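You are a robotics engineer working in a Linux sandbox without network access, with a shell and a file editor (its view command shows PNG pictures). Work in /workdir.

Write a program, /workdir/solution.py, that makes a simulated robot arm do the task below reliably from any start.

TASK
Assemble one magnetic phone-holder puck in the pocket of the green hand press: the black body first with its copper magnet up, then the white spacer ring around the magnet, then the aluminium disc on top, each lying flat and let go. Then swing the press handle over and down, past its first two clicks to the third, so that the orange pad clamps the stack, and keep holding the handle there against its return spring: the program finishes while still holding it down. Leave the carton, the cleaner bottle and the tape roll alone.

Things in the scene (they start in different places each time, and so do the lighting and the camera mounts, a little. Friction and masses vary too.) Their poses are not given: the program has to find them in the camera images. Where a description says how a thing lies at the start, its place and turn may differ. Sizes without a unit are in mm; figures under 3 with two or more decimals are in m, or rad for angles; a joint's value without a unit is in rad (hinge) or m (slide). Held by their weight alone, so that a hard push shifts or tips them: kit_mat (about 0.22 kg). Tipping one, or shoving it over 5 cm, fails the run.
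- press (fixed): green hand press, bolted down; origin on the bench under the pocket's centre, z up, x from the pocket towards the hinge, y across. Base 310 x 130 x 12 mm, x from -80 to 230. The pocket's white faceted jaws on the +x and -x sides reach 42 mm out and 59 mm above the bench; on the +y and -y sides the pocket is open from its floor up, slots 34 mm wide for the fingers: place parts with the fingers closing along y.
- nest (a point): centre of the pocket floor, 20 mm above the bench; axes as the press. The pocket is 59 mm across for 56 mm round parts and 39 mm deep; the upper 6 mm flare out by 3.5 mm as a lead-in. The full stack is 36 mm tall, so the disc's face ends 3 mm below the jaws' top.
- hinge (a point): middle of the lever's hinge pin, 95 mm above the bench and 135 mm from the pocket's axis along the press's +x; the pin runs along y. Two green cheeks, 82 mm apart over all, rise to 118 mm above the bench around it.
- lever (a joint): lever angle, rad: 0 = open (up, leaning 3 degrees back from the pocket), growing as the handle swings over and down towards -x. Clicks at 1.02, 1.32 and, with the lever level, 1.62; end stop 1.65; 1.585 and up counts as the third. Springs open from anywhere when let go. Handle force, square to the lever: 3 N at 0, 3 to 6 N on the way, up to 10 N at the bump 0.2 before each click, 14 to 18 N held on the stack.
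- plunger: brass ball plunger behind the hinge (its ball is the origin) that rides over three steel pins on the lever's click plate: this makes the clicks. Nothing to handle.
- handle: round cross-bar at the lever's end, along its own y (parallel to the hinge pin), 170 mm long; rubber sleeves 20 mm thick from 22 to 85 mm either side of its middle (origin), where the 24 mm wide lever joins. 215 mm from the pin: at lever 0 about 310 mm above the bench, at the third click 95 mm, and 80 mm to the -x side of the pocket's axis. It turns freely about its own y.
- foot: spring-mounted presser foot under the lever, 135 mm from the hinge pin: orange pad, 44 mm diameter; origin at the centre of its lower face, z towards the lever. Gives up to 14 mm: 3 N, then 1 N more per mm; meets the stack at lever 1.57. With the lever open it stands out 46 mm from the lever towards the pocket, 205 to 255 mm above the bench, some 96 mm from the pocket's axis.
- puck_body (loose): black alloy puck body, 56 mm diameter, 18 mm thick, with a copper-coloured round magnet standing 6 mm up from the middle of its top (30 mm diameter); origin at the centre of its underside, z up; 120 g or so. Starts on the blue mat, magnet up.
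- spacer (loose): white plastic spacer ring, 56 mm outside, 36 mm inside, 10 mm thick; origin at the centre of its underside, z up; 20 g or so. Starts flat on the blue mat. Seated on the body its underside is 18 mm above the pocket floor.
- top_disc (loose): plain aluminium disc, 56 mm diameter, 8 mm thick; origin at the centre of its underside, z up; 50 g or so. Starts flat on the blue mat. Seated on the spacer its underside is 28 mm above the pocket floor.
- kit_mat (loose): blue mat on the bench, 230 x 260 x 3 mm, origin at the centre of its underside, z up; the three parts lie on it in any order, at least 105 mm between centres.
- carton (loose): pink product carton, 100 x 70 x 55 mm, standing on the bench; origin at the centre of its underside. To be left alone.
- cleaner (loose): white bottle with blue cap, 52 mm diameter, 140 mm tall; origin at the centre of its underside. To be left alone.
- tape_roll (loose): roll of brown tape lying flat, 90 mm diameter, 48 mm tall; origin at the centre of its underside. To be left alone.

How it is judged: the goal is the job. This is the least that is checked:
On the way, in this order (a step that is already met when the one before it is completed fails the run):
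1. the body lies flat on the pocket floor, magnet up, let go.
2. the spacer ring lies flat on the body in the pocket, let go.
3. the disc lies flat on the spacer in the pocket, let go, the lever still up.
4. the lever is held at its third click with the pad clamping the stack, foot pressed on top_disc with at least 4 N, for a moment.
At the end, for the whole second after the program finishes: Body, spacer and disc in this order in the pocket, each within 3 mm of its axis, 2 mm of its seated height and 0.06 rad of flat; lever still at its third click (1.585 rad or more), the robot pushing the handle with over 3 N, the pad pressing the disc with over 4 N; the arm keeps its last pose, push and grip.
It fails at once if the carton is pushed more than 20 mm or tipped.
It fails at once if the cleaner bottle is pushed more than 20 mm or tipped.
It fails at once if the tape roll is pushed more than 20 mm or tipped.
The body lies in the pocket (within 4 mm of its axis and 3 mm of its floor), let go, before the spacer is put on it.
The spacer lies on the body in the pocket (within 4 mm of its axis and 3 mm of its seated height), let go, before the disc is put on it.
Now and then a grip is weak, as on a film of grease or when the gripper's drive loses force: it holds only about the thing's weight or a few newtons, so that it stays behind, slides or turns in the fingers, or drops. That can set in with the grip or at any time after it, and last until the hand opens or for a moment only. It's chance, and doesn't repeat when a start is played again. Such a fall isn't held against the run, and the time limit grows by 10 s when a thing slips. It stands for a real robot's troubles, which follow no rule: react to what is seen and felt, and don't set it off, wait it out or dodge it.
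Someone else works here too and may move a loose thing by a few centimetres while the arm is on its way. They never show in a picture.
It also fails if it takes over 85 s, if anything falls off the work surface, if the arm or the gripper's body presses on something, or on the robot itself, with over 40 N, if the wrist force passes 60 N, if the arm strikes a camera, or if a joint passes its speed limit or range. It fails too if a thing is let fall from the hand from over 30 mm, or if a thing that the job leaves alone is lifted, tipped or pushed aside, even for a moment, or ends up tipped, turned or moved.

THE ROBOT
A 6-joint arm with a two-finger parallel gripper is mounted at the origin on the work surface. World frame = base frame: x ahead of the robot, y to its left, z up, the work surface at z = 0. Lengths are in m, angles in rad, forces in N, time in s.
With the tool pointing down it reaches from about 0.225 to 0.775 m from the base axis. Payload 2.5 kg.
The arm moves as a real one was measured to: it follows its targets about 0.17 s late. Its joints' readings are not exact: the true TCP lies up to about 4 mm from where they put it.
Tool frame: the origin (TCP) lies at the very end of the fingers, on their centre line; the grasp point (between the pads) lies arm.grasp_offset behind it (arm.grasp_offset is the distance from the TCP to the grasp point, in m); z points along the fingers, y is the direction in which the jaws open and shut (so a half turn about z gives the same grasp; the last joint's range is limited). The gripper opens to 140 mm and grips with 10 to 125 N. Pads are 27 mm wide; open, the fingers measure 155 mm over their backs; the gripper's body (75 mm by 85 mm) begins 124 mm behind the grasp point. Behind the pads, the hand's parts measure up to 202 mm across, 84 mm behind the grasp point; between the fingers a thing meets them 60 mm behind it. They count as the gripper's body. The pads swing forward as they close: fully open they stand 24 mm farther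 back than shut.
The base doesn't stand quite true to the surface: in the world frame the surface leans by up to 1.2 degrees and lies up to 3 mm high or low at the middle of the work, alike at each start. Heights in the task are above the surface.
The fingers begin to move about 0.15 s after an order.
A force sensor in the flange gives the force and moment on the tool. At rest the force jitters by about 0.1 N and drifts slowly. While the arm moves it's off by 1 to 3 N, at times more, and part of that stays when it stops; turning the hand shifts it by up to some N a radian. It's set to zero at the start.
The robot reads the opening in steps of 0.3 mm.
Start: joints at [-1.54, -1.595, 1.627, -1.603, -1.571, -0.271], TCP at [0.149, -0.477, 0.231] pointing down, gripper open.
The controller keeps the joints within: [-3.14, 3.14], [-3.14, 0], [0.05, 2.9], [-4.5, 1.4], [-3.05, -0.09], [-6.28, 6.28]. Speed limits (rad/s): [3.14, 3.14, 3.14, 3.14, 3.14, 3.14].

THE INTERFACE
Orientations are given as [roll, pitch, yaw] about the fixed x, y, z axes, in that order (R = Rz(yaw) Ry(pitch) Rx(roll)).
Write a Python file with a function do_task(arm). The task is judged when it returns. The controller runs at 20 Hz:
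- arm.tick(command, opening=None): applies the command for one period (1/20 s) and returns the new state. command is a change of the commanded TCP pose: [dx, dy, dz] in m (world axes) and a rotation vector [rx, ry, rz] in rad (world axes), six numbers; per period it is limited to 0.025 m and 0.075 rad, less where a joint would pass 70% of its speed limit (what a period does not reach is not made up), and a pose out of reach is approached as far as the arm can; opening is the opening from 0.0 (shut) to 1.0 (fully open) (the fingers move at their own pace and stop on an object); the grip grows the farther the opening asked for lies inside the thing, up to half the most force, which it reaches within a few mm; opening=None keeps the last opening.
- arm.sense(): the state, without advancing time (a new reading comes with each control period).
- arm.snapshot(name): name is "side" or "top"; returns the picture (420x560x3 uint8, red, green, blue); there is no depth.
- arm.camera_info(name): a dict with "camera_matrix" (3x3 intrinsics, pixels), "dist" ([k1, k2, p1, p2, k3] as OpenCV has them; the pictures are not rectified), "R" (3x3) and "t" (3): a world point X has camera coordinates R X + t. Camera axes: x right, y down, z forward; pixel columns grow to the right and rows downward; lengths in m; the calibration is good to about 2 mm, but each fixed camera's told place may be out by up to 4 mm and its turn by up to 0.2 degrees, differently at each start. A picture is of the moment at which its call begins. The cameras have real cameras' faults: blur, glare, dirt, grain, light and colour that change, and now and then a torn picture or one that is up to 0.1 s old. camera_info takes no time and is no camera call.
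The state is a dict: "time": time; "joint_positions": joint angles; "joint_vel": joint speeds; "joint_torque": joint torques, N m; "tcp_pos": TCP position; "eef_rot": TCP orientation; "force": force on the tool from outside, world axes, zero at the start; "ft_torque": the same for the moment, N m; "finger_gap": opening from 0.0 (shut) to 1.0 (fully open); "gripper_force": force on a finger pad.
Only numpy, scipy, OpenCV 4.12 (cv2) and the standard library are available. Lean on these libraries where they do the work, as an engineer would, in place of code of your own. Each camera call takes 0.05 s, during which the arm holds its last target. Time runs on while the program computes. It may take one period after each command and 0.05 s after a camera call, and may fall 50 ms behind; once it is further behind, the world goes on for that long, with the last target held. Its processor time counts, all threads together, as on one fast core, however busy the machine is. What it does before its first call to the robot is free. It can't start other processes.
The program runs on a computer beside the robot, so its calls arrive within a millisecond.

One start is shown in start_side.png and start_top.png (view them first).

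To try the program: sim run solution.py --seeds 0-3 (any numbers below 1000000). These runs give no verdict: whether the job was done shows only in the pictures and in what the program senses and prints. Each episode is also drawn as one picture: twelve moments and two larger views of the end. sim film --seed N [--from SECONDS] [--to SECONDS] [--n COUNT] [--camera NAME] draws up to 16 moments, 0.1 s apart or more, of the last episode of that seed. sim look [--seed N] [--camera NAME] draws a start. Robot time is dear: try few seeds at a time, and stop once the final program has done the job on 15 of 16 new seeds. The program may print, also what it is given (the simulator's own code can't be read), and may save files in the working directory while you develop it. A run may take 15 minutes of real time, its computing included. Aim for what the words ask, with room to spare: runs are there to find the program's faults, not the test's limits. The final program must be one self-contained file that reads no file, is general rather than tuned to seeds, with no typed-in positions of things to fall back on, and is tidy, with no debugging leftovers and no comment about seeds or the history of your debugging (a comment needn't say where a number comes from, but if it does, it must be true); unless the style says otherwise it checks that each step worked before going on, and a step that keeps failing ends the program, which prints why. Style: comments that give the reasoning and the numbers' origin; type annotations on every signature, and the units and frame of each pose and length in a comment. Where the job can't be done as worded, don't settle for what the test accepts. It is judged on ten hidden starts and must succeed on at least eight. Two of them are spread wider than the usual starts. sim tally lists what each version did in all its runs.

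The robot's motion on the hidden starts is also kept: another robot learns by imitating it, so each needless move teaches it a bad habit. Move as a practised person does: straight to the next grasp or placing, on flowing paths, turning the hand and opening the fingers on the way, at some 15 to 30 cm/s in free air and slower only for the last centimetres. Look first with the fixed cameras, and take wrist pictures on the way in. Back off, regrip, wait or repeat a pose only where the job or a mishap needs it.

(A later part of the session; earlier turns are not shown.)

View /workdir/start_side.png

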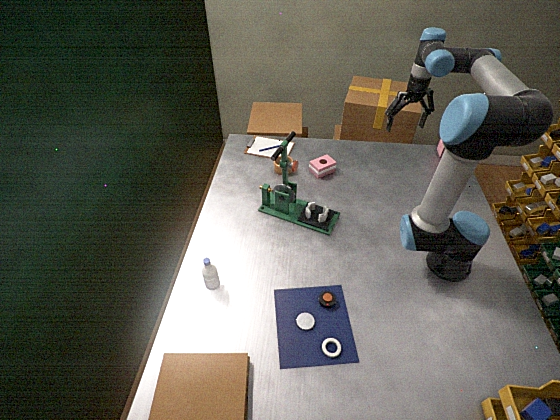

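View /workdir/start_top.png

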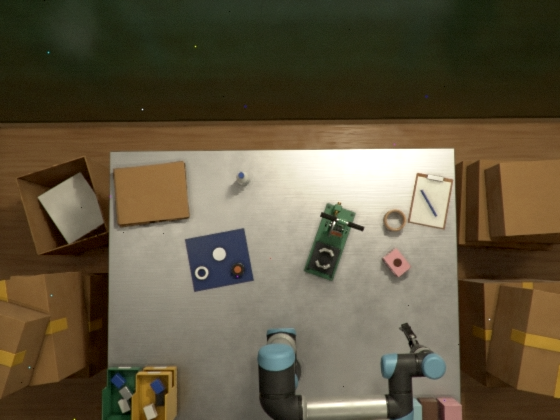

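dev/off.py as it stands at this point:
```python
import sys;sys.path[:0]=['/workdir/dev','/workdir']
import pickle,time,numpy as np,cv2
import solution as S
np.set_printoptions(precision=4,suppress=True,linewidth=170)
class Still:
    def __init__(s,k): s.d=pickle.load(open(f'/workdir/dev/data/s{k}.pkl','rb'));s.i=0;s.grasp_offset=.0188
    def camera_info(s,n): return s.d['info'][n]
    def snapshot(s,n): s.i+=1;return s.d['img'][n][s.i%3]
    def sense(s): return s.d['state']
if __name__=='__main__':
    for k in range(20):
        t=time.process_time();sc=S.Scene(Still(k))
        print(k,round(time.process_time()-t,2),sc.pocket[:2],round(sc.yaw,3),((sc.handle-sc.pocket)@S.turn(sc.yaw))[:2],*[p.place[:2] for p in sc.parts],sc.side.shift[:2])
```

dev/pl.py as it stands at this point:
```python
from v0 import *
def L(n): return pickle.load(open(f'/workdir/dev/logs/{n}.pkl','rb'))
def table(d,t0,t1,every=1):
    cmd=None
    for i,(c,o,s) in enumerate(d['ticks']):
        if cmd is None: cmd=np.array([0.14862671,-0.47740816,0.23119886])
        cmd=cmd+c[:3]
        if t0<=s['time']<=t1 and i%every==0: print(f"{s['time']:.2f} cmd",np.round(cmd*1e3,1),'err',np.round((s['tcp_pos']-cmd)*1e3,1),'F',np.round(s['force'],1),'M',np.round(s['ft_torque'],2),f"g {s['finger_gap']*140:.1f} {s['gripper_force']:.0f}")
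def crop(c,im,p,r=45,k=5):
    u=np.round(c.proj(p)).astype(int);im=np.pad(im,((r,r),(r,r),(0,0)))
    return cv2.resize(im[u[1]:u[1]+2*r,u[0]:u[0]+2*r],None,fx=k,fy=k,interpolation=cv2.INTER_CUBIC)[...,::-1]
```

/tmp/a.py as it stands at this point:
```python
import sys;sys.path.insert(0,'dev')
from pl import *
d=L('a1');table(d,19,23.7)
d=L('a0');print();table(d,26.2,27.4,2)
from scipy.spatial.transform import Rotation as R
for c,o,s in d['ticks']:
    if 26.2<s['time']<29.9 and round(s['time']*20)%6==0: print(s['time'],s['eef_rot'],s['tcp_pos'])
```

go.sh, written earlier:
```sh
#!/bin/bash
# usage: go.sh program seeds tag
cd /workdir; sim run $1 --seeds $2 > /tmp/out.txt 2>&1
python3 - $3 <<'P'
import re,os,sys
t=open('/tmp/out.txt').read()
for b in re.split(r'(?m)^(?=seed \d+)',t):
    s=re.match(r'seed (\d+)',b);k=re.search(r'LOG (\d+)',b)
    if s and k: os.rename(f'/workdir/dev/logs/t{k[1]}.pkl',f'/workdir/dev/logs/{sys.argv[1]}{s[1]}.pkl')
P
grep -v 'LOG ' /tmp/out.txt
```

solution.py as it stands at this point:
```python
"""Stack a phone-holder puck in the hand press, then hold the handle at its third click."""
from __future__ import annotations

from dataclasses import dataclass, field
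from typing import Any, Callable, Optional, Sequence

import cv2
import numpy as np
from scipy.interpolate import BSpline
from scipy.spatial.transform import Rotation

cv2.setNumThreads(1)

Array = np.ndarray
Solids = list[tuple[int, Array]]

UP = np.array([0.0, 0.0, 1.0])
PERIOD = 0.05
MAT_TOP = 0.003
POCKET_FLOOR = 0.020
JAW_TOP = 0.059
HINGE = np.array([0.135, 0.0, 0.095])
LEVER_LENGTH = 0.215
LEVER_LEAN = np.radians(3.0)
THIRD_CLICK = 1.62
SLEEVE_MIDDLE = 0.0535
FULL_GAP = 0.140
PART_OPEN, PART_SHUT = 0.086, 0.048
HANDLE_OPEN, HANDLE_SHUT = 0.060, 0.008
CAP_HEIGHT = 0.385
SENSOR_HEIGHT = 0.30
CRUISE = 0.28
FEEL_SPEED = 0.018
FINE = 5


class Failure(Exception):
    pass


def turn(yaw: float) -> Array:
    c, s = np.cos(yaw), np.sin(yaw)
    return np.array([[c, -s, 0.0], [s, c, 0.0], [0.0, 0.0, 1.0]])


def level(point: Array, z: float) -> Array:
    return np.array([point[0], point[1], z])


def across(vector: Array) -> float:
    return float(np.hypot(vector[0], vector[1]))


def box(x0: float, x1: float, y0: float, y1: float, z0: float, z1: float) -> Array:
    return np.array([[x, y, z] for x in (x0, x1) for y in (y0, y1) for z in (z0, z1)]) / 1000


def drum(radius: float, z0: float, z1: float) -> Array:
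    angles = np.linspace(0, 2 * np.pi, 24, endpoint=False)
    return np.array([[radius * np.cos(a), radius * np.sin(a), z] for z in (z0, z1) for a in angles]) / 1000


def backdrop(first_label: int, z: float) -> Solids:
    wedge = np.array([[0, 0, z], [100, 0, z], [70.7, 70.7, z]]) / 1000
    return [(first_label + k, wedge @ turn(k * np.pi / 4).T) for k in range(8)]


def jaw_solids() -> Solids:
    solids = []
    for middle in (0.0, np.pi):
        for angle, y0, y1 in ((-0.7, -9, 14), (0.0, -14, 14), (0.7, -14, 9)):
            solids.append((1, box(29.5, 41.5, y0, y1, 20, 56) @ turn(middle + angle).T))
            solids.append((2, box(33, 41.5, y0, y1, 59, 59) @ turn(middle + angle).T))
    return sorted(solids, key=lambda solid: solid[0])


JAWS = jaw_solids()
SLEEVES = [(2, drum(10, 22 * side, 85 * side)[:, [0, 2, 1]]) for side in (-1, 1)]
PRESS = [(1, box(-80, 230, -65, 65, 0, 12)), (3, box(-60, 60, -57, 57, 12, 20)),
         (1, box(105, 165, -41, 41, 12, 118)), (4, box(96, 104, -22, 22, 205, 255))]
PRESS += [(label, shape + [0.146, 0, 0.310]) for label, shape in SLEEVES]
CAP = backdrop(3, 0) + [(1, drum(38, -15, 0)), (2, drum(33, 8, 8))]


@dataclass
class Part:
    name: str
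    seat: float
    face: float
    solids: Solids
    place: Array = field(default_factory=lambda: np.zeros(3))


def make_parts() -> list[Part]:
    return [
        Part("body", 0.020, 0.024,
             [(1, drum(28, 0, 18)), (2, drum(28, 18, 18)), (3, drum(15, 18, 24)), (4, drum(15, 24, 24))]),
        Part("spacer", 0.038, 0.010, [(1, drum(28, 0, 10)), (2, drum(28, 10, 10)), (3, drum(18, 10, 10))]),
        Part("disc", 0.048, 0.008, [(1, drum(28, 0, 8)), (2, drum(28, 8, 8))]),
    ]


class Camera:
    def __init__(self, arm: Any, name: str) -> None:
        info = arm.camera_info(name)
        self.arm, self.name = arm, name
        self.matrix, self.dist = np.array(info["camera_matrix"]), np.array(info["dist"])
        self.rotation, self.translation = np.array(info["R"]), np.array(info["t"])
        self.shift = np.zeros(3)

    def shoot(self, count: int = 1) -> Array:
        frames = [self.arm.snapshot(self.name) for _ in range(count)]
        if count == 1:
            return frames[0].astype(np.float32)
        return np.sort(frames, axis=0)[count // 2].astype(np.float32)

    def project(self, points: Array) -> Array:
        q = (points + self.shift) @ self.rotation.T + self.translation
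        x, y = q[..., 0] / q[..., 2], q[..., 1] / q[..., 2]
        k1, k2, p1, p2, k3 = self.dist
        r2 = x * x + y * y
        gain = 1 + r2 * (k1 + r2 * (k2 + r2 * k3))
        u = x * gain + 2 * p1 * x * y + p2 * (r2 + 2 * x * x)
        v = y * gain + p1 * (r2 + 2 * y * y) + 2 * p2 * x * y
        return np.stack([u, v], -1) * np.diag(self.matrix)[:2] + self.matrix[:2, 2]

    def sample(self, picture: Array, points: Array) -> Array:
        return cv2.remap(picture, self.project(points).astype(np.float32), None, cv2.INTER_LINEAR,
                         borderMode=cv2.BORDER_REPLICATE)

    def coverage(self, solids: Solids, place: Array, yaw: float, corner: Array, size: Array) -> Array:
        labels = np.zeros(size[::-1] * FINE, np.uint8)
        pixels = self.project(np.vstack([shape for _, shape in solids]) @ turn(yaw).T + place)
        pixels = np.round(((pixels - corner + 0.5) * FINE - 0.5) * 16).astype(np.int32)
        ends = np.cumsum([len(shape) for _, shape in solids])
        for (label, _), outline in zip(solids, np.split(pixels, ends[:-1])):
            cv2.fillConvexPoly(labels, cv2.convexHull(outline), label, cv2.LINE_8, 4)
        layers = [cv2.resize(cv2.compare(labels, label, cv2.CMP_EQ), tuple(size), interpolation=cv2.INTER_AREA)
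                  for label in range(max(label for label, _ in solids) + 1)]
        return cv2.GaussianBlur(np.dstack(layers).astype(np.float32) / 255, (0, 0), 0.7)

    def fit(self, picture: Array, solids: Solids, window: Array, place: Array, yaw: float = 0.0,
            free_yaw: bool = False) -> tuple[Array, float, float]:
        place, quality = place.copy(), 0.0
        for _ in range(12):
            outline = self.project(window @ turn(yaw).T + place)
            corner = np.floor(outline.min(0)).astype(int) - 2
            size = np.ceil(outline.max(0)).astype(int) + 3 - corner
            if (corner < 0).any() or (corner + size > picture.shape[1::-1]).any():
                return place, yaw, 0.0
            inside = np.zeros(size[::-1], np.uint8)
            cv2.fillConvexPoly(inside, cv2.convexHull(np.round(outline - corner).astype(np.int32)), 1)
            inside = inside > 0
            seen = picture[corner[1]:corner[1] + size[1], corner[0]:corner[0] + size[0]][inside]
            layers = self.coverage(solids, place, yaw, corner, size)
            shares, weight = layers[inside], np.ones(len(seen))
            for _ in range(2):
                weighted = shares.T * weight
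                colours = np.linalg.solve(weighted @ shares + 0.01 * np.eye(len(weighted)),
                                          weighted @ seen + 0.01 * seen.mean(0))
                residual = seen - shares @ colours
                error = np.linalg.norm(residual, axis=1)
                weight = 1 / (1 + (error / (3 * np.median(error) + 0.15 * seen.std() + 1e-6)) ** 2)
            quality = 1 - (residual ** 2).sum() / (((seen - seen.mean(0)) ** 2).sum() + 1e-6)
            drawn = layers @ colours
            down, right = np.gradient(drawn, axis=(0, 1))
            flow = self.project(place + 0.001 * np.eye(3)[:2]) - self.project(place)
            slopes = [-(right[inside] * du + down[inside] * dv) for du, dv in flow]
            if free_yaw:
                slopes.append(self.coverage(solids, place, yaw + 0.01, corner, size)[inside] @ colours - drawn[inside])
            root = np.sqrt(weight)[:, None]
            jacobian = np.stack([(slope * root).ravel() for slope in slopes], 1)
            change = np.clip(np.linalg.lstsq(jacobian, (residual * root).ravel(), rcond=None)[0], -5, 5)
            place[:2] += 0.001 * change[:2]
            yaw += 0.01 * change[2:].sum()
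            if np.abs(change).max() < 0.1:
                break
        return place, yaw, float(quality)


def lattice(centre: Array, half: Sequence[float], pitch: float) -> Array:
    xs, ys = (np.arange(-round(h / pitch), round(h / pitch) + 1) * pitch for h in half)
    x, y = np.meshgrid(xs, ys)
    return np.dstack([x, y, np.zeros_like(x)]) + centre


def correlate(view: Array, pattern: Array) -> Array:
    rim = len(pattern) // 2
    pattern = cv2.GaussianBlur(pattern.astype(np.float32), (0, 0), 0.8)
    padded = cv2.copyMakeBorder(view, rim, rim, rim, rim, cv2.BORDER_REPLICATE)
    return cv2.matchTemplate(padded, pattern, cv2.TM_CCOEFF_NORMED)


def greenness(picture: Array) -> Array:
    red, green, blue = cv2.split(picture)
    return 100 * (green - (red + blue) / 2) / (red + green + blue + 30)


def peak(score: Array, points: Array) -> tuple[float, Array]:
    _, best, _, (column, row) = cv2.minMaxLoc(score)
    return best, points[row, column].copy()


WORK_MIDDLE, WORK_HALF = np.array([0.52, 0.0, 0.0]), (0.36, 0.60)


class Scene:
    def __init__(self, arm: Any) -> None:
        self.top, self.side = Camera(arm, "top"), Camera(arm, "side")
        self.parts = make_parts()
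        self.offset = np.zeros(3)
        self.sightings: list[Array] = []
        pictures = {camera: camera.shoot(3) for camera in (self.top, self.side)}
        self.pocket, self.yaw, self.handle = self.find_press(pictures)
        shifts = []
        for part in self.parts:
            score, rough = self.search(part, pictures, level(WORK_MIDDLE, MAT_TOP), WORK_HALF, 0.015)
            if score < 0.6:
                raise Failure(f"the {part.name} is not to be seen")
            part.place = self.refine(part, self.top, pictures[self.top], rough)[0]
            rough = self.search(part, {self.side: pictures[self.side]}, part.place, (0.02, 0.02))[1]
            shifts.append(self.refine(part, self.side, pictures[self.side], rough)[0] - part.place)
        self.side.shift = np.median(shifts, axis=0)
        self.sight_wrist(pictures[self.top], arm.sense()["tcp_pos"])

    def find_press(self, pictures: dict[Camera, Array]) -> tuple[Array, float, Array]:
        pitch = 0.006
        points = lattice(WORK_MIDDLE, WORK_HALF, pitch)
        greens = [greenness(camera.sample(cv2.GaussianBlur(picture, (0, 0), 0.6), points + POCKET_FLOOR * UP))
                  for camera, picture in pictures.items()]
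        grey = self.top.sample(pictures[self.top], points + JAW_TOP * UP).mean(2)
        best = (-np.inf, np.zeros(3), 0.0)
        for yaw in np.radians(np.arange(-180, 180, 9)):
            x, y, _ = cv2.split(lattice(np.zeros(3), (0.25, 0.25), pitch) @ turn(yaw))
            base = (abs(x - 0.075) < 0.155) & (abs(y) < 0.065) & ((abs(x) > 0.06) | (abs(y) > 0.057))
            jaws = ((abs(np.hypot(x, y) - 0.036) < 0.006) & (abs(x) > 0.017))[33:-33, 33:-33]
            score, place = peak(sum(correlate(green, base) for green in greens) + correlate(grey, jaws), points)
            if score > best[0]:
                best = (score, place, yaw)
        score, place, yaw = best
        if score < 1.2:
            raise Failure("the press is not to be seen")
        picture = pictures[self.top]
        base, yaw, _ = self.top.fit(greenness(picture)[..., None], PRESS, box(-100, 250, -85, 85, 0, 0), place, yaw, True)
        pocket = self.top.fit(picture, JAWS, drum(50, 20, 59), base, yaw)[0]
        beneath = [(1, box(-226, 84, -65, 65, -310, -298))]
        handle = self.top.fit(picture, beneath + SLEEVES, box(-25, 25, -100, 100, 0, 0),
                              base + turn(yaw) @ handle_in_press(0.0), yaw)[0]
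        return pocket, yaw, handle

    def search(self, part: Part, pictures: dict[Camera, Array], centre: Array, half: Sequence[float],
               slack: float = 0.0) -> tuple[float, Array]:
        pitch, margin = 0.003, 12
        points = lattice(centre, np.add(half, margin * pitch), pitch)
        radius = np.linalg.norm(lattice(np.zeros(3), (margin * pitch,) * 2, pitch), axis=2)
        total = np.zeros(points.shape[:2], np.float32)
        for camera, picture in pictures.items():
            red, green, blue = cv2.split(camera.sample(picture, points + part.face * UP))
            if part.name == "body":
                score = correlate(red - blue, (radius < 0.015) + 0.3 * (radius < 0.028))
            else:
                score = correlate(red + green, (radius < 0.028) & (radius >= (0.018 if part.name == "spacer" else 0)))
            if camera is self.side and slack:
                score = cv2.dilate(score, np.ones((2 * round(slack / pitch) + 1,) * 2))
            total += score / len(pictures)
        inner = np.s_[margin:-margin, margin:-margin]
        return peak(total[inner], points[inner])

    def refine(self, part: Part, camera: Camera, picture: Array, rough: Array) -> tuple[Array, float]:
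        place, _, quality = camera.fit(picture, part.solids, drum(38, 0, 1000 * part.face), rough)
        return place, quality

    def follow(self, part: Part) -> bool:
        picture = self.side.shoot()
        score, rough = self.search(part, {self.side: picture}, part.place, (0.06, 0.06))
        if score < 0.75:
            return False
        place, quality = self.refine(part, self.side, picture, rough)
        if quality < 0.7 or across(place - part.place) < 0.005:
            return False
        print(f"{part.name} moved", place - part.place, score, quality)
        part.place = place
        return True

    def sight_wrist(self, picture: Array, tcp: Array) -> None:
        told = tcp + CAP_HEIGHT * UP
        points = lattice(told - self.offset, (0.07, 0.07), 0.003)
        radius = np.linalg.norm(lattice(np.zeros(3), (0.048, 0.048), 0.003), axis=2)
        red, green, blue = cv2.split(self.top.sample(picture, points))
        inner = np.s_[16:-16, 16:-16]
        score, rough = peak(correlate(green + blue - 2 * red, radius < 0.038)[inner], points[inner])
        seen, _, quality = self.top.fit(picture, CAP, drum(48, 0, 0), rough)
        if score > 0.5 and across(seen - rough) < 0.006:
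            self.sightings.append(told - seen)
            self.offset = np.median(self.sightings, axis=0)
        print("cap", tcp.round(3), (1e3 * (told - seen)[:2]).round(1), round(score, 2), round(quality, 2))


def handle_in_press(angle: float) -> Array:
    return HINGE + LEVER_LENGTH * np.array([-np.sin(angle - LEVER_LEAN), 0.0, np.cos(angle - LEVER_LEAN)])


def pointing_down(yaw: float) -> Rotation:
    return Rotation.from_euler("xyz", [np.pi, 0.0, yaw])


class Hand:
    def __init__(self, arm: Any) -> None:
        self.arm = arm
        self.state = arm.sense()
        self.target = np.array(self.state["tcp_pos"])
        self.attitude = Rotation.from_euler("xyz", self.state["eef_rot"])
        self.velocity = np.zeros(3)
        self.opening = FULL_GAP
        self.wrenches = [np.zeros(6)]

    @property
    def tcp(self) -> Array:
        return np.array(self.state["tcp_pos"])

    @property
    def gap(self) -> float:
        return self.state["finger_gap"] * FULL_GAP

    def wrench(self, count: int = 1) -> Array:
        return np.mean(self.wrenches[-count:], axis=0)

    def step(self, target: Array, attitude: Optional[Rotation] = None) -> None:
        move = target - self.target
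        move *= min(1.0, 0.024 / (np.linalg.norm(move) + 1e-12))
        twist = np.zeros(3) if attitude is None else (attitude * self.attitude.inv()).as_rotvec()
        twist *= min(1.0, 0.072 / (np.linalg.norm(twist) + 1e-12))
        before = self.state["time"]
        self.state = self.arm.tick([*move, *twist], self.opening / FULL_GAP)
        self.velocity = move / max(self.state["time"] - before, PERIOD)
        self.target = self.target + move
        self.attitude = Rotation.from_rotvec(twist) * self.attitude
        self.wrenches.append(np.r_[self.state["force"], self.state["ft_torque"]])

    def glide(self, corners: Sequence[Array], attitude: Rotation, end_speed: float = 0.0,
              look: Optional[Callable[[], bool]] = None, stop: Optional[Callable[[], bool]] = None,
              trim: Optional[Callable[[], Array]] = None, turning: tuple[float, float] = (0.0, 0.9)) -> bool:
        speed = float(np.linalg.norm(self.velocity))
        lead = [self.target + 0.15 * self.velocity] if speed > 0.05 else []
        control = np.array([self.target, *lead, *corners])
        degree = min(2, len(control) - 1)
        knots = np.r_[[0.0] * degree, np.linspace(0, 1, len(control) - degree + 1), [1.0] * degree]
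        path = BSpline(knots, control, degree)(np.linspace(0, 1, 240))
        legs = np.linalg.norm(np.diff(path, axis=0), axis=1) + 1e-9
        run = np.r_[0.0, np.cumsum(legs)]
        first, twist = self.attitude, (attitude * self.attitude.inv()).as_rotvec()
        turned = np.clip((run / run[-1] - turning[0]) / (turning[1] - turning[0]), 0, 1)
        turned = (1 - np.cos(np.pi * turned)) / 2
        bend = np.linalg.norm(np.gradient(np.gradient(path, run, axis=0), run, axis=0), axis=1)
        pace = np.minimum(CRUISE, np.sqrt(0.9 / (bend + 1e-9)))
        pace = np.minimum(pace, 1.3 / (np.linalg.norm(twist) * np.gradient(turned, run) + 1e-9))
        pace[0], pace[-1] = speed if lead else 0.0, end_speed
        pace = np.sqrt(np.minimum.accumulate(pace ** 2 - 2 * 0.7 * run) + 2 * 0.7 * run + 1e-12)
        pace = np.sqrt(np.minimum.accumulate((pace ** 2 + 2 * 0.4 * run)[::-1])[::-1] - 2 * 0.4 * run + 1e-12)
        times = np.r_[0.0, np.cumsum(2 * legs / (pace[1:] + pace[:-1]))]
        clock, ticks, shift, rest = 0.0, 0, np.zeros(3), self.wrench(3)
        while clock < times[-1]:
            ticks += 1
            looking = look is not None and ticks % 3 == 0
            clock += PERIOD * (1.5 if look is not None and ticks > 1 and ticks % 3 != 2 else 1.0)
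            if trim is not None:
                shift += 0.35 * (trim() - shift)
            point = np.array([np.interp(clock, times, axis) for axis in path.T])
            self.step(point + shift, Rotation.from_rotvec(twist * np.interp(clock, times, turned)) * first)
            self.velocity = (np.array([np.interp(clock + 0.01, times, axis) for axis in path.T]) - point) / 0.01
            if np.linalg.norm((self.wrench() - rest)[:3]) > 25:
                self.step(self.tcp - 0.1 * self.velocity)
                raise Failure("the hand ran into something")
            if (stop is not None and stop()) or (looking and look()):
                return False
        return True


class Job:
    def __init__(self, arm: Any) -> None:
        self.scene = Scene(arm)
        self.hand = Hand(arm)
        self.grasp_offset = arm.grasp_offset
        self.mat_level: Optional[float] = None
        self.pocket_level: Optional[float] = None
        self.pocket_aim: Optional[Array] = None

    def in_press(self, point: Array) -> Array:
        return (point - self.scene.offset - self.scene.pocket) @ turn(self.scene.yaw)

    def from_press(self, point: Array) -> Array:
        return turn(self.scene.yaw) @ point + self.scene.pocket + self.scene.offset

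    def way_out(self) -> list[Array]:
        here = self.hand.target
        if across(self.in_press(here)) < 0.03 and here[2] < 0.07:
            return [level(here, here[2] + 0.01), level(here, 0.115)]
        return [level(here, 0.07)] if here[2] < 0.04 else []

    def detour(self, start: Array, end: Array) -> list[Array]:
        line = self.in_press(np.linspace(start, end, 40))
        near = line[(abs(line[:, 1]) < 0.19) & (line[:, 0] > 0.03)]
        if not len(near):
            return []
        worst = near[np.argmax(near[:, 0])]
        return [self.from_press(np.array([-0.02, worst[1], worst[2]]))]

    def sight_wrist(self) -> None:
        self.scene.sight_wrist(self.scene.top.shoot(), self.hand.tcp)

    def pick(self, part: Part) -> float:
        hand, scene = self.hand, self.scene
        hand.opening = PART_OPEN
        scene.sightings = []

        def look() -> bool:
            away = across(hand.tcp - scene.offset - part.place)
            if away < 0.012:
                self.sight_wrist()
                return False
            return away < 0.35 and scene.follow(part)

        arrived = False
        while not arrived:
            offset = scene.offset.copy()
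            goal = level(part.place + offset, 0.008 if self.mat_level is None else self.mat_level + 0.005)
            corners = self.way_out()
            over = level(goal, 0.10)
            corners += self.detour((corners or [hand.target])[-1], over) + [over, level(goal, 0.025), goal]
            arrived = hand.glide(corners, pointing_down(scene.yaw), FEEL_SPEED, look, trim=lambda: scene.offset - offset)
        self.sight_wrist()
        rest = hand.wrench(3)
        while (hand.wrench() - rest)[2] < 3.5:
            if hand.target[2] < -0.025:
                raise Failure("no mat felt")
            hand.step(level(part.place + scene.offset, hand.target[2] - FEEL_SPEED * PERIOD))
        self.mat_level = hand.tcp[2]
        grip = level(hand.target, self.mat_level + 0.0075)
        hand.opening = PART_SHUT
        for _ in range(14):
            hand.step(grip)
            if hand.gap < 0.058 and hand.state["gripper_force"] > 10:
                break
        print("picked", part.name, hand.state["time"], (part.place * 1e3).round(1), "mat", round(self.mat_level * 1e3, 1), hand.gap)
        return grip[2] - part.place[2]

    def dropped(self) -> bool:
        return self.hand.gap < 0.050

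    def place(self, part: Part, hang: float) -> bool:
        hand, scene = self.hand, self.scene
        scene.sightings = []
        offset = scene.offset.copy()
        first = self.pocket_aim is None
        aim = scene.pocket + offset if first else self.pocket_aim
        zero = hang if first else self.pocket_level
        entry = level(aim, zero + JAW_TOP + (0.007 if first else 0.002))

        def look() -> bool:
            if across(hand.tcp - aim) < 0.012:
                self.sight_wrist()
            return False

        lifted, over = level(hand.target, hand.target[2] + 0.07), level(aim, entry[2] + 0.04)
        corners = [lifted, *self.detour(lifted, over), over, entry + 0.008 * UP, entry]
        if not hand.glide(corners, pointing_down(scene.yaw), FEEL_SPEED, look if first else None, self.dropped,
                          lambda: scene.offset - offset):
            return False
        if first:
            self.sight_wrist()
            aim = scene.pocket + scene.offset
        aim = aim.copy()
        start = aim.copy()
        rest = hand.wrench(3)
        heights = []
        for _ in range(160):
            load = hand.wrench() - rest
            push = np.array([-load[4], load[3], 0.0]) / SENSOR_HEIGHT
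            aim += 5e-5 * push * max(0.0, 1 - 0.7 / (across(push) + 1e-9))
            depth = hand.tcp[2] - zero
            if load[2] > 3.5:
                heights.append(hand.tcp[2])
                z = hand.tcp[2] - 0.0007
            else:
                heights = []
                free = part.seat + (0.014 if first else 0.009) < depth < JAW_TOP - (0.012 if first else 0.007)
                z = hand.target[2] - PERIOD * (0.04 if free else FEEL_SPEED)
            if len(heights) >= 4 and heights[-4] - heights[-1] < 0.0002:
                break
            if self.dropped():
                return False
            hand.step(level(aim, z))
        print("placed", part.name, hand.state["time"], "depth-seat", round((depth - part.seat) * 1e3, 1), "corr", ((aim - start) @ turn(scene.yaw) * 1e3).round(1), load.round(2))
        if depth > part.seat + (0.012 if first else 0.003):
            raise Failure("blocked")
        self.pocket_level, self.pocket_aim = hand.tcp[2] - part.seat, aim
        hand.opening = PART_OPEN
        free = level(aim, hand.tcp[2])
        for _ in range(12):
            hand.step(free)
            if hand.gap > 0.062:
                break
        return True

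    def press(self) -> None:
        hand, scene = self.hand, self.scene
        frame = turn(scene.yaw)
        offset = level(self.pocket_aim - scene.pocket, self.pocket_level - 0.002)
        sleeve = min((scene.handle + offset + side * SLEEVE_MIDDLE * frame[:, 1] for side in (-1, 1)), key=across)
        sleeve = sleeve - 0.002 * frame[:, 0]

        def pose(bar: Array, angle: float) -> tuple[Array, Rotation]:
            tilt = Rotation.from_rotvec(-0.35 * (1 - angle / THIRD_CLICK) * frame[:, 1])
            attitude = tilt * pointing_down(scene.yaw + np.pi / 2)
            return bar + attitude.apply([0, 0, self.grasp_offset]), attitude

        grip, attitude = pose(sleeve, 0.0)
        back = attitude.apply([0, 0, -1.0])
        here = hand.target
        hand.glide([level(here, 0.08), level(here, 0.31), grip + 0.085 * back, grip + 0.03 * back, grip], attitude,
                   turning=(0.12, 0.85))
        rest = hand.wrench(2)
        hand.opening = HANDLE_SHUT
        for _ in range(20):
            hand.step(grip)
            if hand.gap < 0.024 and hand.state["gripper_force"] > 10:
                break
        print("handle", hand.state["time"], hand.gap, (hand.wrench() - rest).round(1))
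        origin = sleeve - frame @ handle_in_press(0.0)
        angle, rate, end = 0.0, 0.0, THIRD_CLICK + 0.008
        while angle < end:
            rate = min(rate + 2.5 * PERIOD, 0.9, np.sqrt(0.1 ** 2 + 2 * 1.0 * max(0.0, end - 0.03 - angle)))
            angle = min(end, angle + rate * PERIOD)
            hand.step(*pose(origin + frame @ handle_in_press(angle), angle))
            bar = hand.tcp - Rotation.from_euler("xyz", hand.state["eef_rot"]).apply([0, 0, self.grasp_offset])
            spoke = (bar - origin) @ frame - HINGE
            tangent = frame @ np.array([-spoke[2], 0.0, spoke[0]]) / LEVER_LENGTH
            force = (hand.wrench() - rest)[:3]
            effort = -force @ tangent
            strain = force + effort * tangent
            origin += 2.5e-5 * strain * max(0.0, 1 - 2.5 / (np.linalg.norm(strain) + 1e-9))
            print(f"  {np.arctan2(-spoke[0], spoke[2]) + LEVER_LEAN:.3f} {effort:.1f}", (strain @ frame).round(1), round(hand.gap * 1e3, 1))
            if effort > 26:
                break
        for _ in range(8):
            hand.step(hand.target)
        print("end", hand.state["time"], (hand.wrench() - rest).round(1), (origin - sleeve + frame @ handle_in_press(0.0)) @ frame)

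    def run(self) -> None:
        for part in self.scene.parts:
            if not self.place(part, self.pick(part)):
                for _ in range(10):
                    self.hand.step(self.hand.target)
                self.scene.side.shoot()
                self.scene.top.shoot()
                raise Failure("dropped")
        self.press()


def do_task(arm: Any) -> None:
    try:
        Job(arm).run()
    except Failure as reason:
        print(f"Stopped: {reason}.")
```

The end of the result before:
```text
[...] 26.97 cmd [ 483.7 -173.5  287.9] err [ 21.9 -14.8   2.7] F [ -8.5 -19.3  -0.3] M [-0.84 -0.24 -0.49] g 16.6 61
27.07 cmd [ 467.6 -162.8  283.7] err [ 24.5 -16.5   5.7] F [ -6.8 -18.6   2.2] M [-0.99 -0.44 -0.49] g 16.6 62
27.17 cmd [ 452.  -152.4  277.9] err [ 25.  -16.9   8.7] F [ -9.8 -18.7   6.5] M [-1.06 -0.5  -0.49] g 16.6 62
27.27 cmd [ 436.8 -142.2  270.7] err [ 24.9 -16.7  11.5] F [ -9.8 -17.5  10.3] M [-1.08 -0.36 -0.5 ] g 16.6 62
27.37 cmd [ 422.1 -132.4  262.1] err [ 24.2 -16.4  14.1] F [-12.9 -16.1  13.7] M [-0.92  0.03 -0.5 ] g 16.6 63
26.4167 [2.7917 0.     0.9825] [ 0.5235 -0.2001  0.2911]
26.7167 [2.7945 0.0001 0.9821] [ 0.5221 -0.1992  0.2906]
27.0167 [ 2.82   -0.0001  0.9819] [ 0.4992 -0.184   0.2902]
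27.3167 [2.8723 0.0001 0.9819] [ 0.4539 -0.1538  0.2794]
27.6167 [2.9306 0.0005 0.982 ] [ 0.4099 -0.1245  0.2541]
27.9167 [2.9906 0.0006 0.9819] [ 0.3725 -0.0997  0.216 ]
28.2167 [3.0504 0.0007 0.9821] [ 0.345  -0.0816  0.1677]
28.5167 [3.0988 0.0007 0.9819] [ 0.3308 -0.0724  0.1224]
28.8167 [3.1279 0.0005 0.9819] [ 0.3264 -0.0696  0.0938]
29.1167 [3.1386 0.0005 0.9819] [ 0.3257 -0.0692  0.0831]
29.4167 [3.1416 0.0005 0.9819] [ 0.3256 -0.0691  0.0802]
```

```bash
cd /workdir; cat > /tmp/a.py <<'E'
import sys;sys.path.insert(0,'dev')
from off import *
import io,contextlib
def rims(view,pitch,radii):
    view=cv2.GaussianBlur(view,(0,0),.6)
    gx,gy=cv2.Sobel(view,-1,1,0),cv2.Sobel(view,-1,0,1)
    e=(gx*gx+gy*gy).sum(2);n=e+4*np.median(e)+50
    a,b=(gx*gx-gy*gy).sum(2)/n,(2*gx*gy).sum(2)/n
    x,y,_=cv2.split(S.lattice(np.zeros(3),(.036,.036),pitch));th=2*np.arctan2(y,x);r=np.hypot(x,y);out=[]
    for R in radii:
        w=np.exp(-((r-R)/.002)**2);w/=w.sum()
        out.append(cv2.filter2D(a,-1,w*np.cos(th))+cv2.filter2D(b,-1,w*np.sin(th)))
    return out
for k in range(20):
    st=Still(k)
    with contextlib.redirect_stdout(io.StringIO()): sc=S.Scene(st)
    row=''
    for cam in(sc.top,sc.side):
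        pic=cam.shoot()
        for p in sc.parts:
            P=S.lattice(S.level(S.WORK_MIDDLE,.003),S.WORK_HALF,.003)
            d=np.linalg.norm(P-p.place,axis=2)
            o,i=rims(cam.sample(pic,P+p.face*S.UP),.003,(.028,.015 if p.name=='body' else .018))
            s=o-np.maximum(i,0)*.5 if p.name=='disc' else (o+i)/2
            n=sc.search(p,{cam:pic},p.place,(.01,.01))[0]
            row+=f' | {p.name[:2]} {s[d<.008].max():.2f}/{s[d>.02].max():.2f} n{n:.2f}'
    # bottle
    P=S.lattice(np.array([.55,0,.138]),(.4,.6),.003);r=np.linalg.norm(S.lattice(np.zeros(3),(.024,.024),.003),axis=2);T=0
    for cam in(sc.top,sc.side):
        R,G,B=cv2.split(cam.sample(cam.shoot(),P));s=S.correlate(B-(R+G)/2,r<.014)
        T=T+(cv2.dilate(s,np.ones((5,5))) if cam is sc.side else s)/2
    v,b=S.peak(T,P);T[np.linalg.norm(P-b,axis=2)<.03]=0
    print(k,row,'bottle',round(v,2),round(T.max(),2),b[:2],round(min(S.across(b-p.place) for p in sc.parts),3))
from pl import L
d=L('a0');T=[(s['time'],s['tcp_pos']) for c,o,s in d['ticks']]+[(s['time'],s['tcp_pos']) for n,s,im in d['pics']]
T=sorted({round(t,3):p for t,p in T}.items())
print([round(np.linalg.norm(b[1]-a[1])/(b[0]-a[0]),2) for a,b in zip(T,T[1:]) if 1<a[0]<5.2])
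E
python3 /tmp/a.py | tr -d '()' | sed 's/np.float64//g'
```

```bash
cd /workdir; python3 - <<'E'
s=open('solution.py').read()
s=s.replace('''            print(f"  {np.arctan2''','''            if 0: print(f"  {np.arctan2''').replace('        print("cap"','        if 0: print("cap"').replace("CAP_HEIGHT = 0.385","CAP_HEIGHT = 0.377")
s=s.replace("(self.wrench() - rest)[:3]) > 25","(self.wrench() - self.wrench(8))[:3]) > 20").replace("away < 0.35 and","away < 0.7 and")
open('solution.py','w').write(s)
E
dev/go.sh dev/run.py 3-8 a | cut -c1-170
```

```text
0  | bo 0.82/0.98 n0.98 | sp 0.98/0.81 n0.95 | di 0.81/0.69 n0.99 | bo 0.89/0.98 n0.95 | sp 0.98/0.88 n0.95 | di 0.97/0.62 n0.97 bottle 0.96 0.71 [0.754 0.231] 0.214
1  | bo 0.85/0.99 n0.97 | sp 0.99/0.85 n0.98 | di 0.83/0.65 n0.99 | bo 0.89/0.98 n0.96 | sp 0.98/0.88 n0.94 | di 0.70/0.61 n0.97 bottle 0.95 0.59 [0.796 0.171] 0.177
2  | bo 0.79/0.98 n0.97 | sp 0.99/0.77 n0.98 | di 0.84/0.56 n0.99 | bo 0.88/0.98 n0.95 | sp 0.98/0.86 n0.94 | di 0.77/0.64 n0.96 bottle 0.95 0.68 [0.811 0.165] 0.189
3  | bo 0.85/0.99 n0.97 | sp 0.99/0.84 n0.98 | di 0.82/0.62 n0.99 | bo 0.88/0.98 n0.96 | sp 0.98/0.86 n0.93 | di 0.76/0.63 n0.97 bottle 0.94 0.64 [0.757 0.162] 0.351
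4  | bo 0.85/0.98 n0.97 | sp 0.94/0.84 n0.92 | di 0.83/0.75 n1.00 | bo 0.68/0.92 n0.98 | sp 0.94/0.62 n0.81 | di 0.84/0.51 n0.97 bottle 0.94 0.65 [0.742 0.231] 0.248
5  | bo 0.81/0.99 n0.97 | sp 0.98/0.80 n0.96 | di 0.76/0.71 n0.99 | bo 0.88/0.96 n0.85 | sp 0.94/0.87 n0.88 | di 0.95/0.67 n0.96 bottle 0.94 0.69 [0.829 0.114] 0.279
6  | bo 0.75/0.98 n0.97 | sp 0.97/0.71 n0.98 | di 0.83/0.60 n0.99 | bo 0.86/0.98 n0.97 | sp 0.98/0.85 n0.95 | di 0.73/0.65 n0.97 bottle 0.94 0.65 [0.745 0.09 ] 0.246
7  | bo 0.83/0.99 n0.97 | sp 0.99/0.82 n0.98 | di 0.77/0.64 n0.99 | bo 0.89/0.98 n0.95 | sp 0.98/0.88 n0.94 | di 0.96/0.65 n0.95 bottle 0.95 0.65 [0.787 0.108] 0.339
8  | bo 0.80/0.98 n0.96 | sp 0.98/0.78 n0.98 | di 0.82/0.54 n0.99 | bo 0.81/0.95 n0.97 | sp 0.98/0.78 n0.94 | di 0.97/0.58 n0.96 bottle 0.94 0.63 [0.739 0.144] 0.301
9  | bo 0.74/0.98 n0.94 | sp 0.97/0.72 n0.94 | di 0.95/0.58 n0.99 | bo 0.87/0.98 n0.97 | sp 0.99/0.85 n0.96 | di 0.77/0.67 n0.97 bottle 0.92 0.69 [0.826 0.174] 0.383
10  | bo 0.84/0.99 n0.97 | sp 0.98/0.84 n0.98 | di 0.85/0.68 n0.99 | bo 0.90/0.97 n0.94 | sp 0.98/0.88 n0.95 | di 0.96/0.61 n0.96 bottle 0.95 0.65 [0.79  0.171] 0.227
11  | bo 0.71/0.97 n0.98 | sp 0.94/0.68 n0.93 | di 0.88/0.55 n0.98 | bo 0.80/0.92 n0.96 | sp 0.93/0.76 n0.91 | di 0.79/0.53 n0.96 bottle 0.95 0.72 [0.718 0.204] 0.231
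12  | bo 0.78/0.99 n0.97 | sp 0.98/0.76 n0.98 | di 0.80/0.54 n0.99 | bo 0.80/0.96 n0.98 | sp 0.98/0.77 n0.95 | di 0.93/0.50 n0.97 bottle 0.95 0.63 [0.793 0.153] 0.194
13  | bo 0.74/0.97 n0.97 | sp 0.98/0.74 n0.98 | di 0.84/0.51 n0.99 | bo 0.92/0.98 n0.98 | sp 0.99/0.90 n0.96 | di 0.70/0.60 n0.92 bottle 0.94 0.68 [0.841 0.099] 0.272
14  | bo 0.79/0.99 n0.97 | sp 0.99/0.78 n0.98 | di 0.81/0.59 n0.99 | bo 0.84/0.98 n0.95 | sp 0.99/0.82 n0.95 | di 0.80/0.55 n0.94 bottle 0.95 0.63 [0.763 0.09 ] 0.189
15  | bo 0.80/0.98 n0.98 | sp 0.99/0.80 n0.95 | di 0.79/0.63 n0.99 | bo 0.83/0.97 n0.95 | sp 0.99/0.81 n0.89 | di 0.86/0.60 n0.96 bottle 0.94 0.59 [0.802 0.105] 0.257
16  | bo 0.76/0.99 n0.97 | sp 0.98/0.75 n0.98 | di 0.85/0.68 n0.99 | bo 0.74/0.76 n0.93 | sp 0.92/0.71 n0.60 | di 0.97/0.62 n0.93 bottle 0.95 0.6 [0.787 0.159] 0.201
17  | bo 0.80/0.99 n0.98 | sp 0.98/0.79 n0.98 | di 0.91/0.68 n0.98 | bo 0.67/0.95 n0.97 | sp 0.95/0.60 n0.91 | di 0.96/0.62 n0.97 bottle 0.95 0.64 [0.751 0.099] 0.242
18  | bo 0.82/0.98 n0.96 | sp 0.98/0.81 n0.97 | di 0.84/0.72 n0.99 | bo 0.88/0.98 n0.96 | sp 0.98/0.87 n0.94 | di 0.78/0.60 n0.95 bottle 0.95 0.65 [0.73  0.162] 0.303
19  | bo 0.80/0.99 n0.97 | sp 0.98/0.79 n0.98 | di 0.78/0.74 n0.98 | bo 0.78/0.95 n0.94 | sp 0.99/0.74 n0.85 | di 0.94/0.48 n0.94 bottle 0.96 0.63 [0.784 0.15 ] 0.173
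[0.35, 0.36, 0.36, 0.38, 0.37, 0.36, 0.38, 0.37, 0.37, 0.38, 0.37, 0.37, 0.38, 0.37, 0.36, 0.38, 0.37, 0.36, 0.38, 0.37, 0.36, 0.38, 0.37, 0.34, 0.28, 0.29, 0.3, 0.26, 0.28, 0.29, 0.26, 0.28, 0.29, 0.26, 0.27, 0.26, 0.21, 0.21, 0.19, 0.14, 0.13, 0.1, 0.08, 0.11, 0.14, 0.12, 0.13, 0.11, 0.07, 0.05, 0.03, 0.02, 0.02, 0.02, 0.02, 0.02, 0.02, 0.02, 0.02, 0.02, 0.02, 0.02, 0.02, 0.02, 0.01, 0.02, 0.04, 0.04, 0.03, 0.02, 0.01, 0.01, 0.02, 0.04]
```

```text
seed 3: ran (19.02 s, 0.28 s of it while the program computed)
  peaks (forces smoothed over 0.04 s; joint_speed as a share of its limit): {'wrist_N': 52.26, 'joint_speed': 0.35}
  printed:
    picked body 5.25 [396.8 262.9   3. ] mat -1.3 0.052486000000000005
    placed body 10.2 depth-seat -2.6 corr [-3.9  3.2  0. ] [-8.08  4.43 29.04  1.6   2.51 -0.06]
    picked spacer 14.25 [480.  378.2   3. ] mat -1.3 0.05216
    placed spacer 17.65 depth-seat 18.8 corr [1.2 0.2 0. ] [ 3.06 -0.99  3.67 -0.17 -0.89  0.  ]
    Stopped: blocked.
seed 4: ran (32.52 s, 0.23 s of it while the program computed)
  peaks (forces smoothed over 0.04 s; joint_speed as a share of its limit): {'wrist_N': 42.12, 'joint_speed': 0.49}
  printed:
    picked body 5.375 [408.6 330.8   3. ] mat -0.8 0.052486000000000005
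    placed body 10.025 depth-seat -3.3 corr [-1.7 -0.7  0. ] [-7.78  3.64 24.3   1.17  2.58  0.04]
    picked spacer 13.675 [362.3 250.8   3. ] mat -0.9 0.05216
    placed spacer 17.425 depth-seat -0.1 corr [-1.2 -0.4  0. ] [-3.410e+00  1.950e+00  2.184e+01  4.400e-01  1.090e+00  1.000e-02]
    picked disc 21.325 [502.6 294.6   3. ] mat -2.1 0.05216
    placed disc 24.925 depth-seat 0.2 corr [ 0.3 -0.7  0. ] [-1.41  1.59 16.39  0.37  0.52 -0.  ]
    handle 28.275 0.016626000000000002 [-1.2  1.3  4.   0.3  0.  -0.4]
    end 31.225 [-3.3 -0.2 13.2 -0.3  0.8 -0.5] [-2.73988611e-03  6.50898479e-05  3.38785250e-03]
seed 5: ran (32.2 s, 0.3 s of it while the program computed)
  peaks (forces smoothed over 0.04 s; joint_speed as a share of its limit): {'wrist_N': 25.12, 'joint_speed': 0.47}
  printed:
    picked body 5.2583 [503.7 202.8   3. ] mat -2.6 0.052486000000000005
    placed body 10.0083 depth-seat -1.6 corr [0.8 1.4 0. ] [ 7.700e-01 -2.200e-01  1.544e+01 -1.300e-01 -7.000e-02 -1.000e-02]
    picked spacer 14.0083 [558.2 273.9   3. ] mat -2.8 0.05216
    placed spacer 17.9083 depth-seat 0.1 corr [-0.4  0.2  0. ] [-9.200e-01  1.500e-01  1.524e+01  1.400e-01  1.600e-01  1.000e-02]
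    picked disc 21.4083 [550.4 120.9   3. ] mat -3.6 0.05216
    placed disc 24.5083 depth-seat -0.1 corr [-0.7  0.1  0. ] [-0.46  0.71 15.1   0.09  0.1   0.02]
    handle 27.8583 0.016626000000000002 [-12.2   5.1   7.4   1.7   2.8  -0.3]
    end 30.8083 [-3.  -0.2 14.6  0.2  1.  -0.2] [-0.00456276 -0.00034314  0.00499765]
seed 6: ran (32.81 s, 0.21 s of it while the program computed)
  peaks (forces smoothed over 0.04 s; joint_speed as a share of its limit): {'wrist_N': 39.99, 'joint_speed': 0.46}
  printed:
    picked body 5.3083 [456.  257.3   3. ] mat -1.8 0.052486000000000005
    placed body 9.9083 depth-seat -2.2 corr [-2.8  0.3  0. ] [-5.98  3.76 23.88  1.46  1.99 -0.21]
    picked spacer 14.0583 [563.8 274.5   3. ] mat -2.9 0.052486000000000005
    placed spacer 18.2583 depth-seat -0.0 corr [-0.3 -0.4  0. ] [-0.84  1.31 18.22  0.2   0.11 -0.02]
    picked disc 21.8083 [503.3 134.8   3. ] mat -3.1 0.05216
    placed disc 25.2083 depth-seat -0.0 corr [0.2 0.2 0. ] [ 5.10e-01  4.80e-01  1.88e+01  2.10e-01  1.70e-01 -1.00e-02]
    handle 28.5583 0.016626000000000002 [-8.8  4.6  7.   1.3  1.9 -0.3]
    end 31.5083 [-3.9  0.3 15.1 -0.3  0.3 -0.4] [-0.00436555  0.00023914  0.00471795]
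seed 7: ran (31.33 s, 0.18 s of it while the program computed)
  peaks (forces smoothed over 0.04 s; joint_speed as a share of its limit): {'wrist_N': 29.84, 'joint_speed': 0.5}
  printed:
    picked body 5.4333 [507.9 301.2   3. ] mat -1.8 0.052486000000000005
    placed body 9.4833 depth-seat -2.2 corr [-1.  -0.2  0. ] [-2.090e+00  3.010e+00  1.724e+01  4.700e-01  8.300e-01 -1.000e-02]
    picked spacer 13.2333 [492.8 434.6   3. ] mat -0.9 0.052486000000000005
    placed spacer 17.0833 depth-seat -0.2 corr [-2.   0.5  0. ] [-0.6   1.54 17.09  0.42  0.51 -0.02]
    picked disc 20.5833 [421.6 345.7   3. ] mat -0.9 0.05216
    placed disc 23.7333 depth-seat -0.1 corr [-0.5 -0.2  0. ] [-0.06  0.44 14.47 -0.11 -0.05  0.  ]
    handle 27.0833 0.016626000000000002 [ 3.4 -1.4  5.9 -0.5 -1.7 -0.4]
    end 30.0333 [ 0.  -2.1 20.2 -1.  -0.6 -0.4] [ 0.00320544  0.00060793 -0.00189489]
seed 8: ran (31.24 s, 0.19 s of it while the program computed)
  peaks (forces smoothed over 0.04 s; joint_speed as a share of its limit): {'wrist_N': 43.71, 'joint_speed': 0.48}
  printed:
    picked body 5.3917 [471.8 283.6   3. ] mat -1.8 0.052486000000000005
    placed body 9.5917 depth-seat -2.5 corr [-2.6 -1.   0. ] [-6.71  0.72 22.21  0.14  2.27  0.06]
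    picked spacer 13.2417 [454.4 407.    3. ] mat -0.8 0.052486000000000005
    placed spacer 17.1417 depth-seat -0.0 corr [ 0.3 -1.2  0. ] [ 9.000e-01 -1.800e-01  1.558e+01 -2.000e-02 -2.000e-01  1.000e-02]
    picked disc 20.5917 [365.8 287.3   3. ] mat -0.8 0.05216
    placed disc 23.6417 depth-seat -0.1 corr [-0.7 -0.   0. ] [-4.500e-01 -4.100e-01  1.552e+01  3.000e-02  4.000e-02  1.000e-02]
    handle 26.9917 0.016626000000000002 [ 2.3 -0.9  2.8  0.2 -1.1 -0.4]
    end 29.9417 [-1.6  2.  14.2  1.   0.2 -0.4] [-0.0021228   0.00099612  0.00291732]
seed 3 drawn, picture: /workdir/pics/film_29_3.png
seed 4 drawn, picture: /workdir/pics/film_29_4.png
seed 5 drawn, picture: /workdir/pics/film_29_5.png
seed 6 drawn, picture: /workdir/pics/film_29_6.png
seed 7 drawn, picture: /workdir/pics/film_29_7.png
seed 8 drawn, picture: /workdir/pics/film_29_8.png
6 run
```

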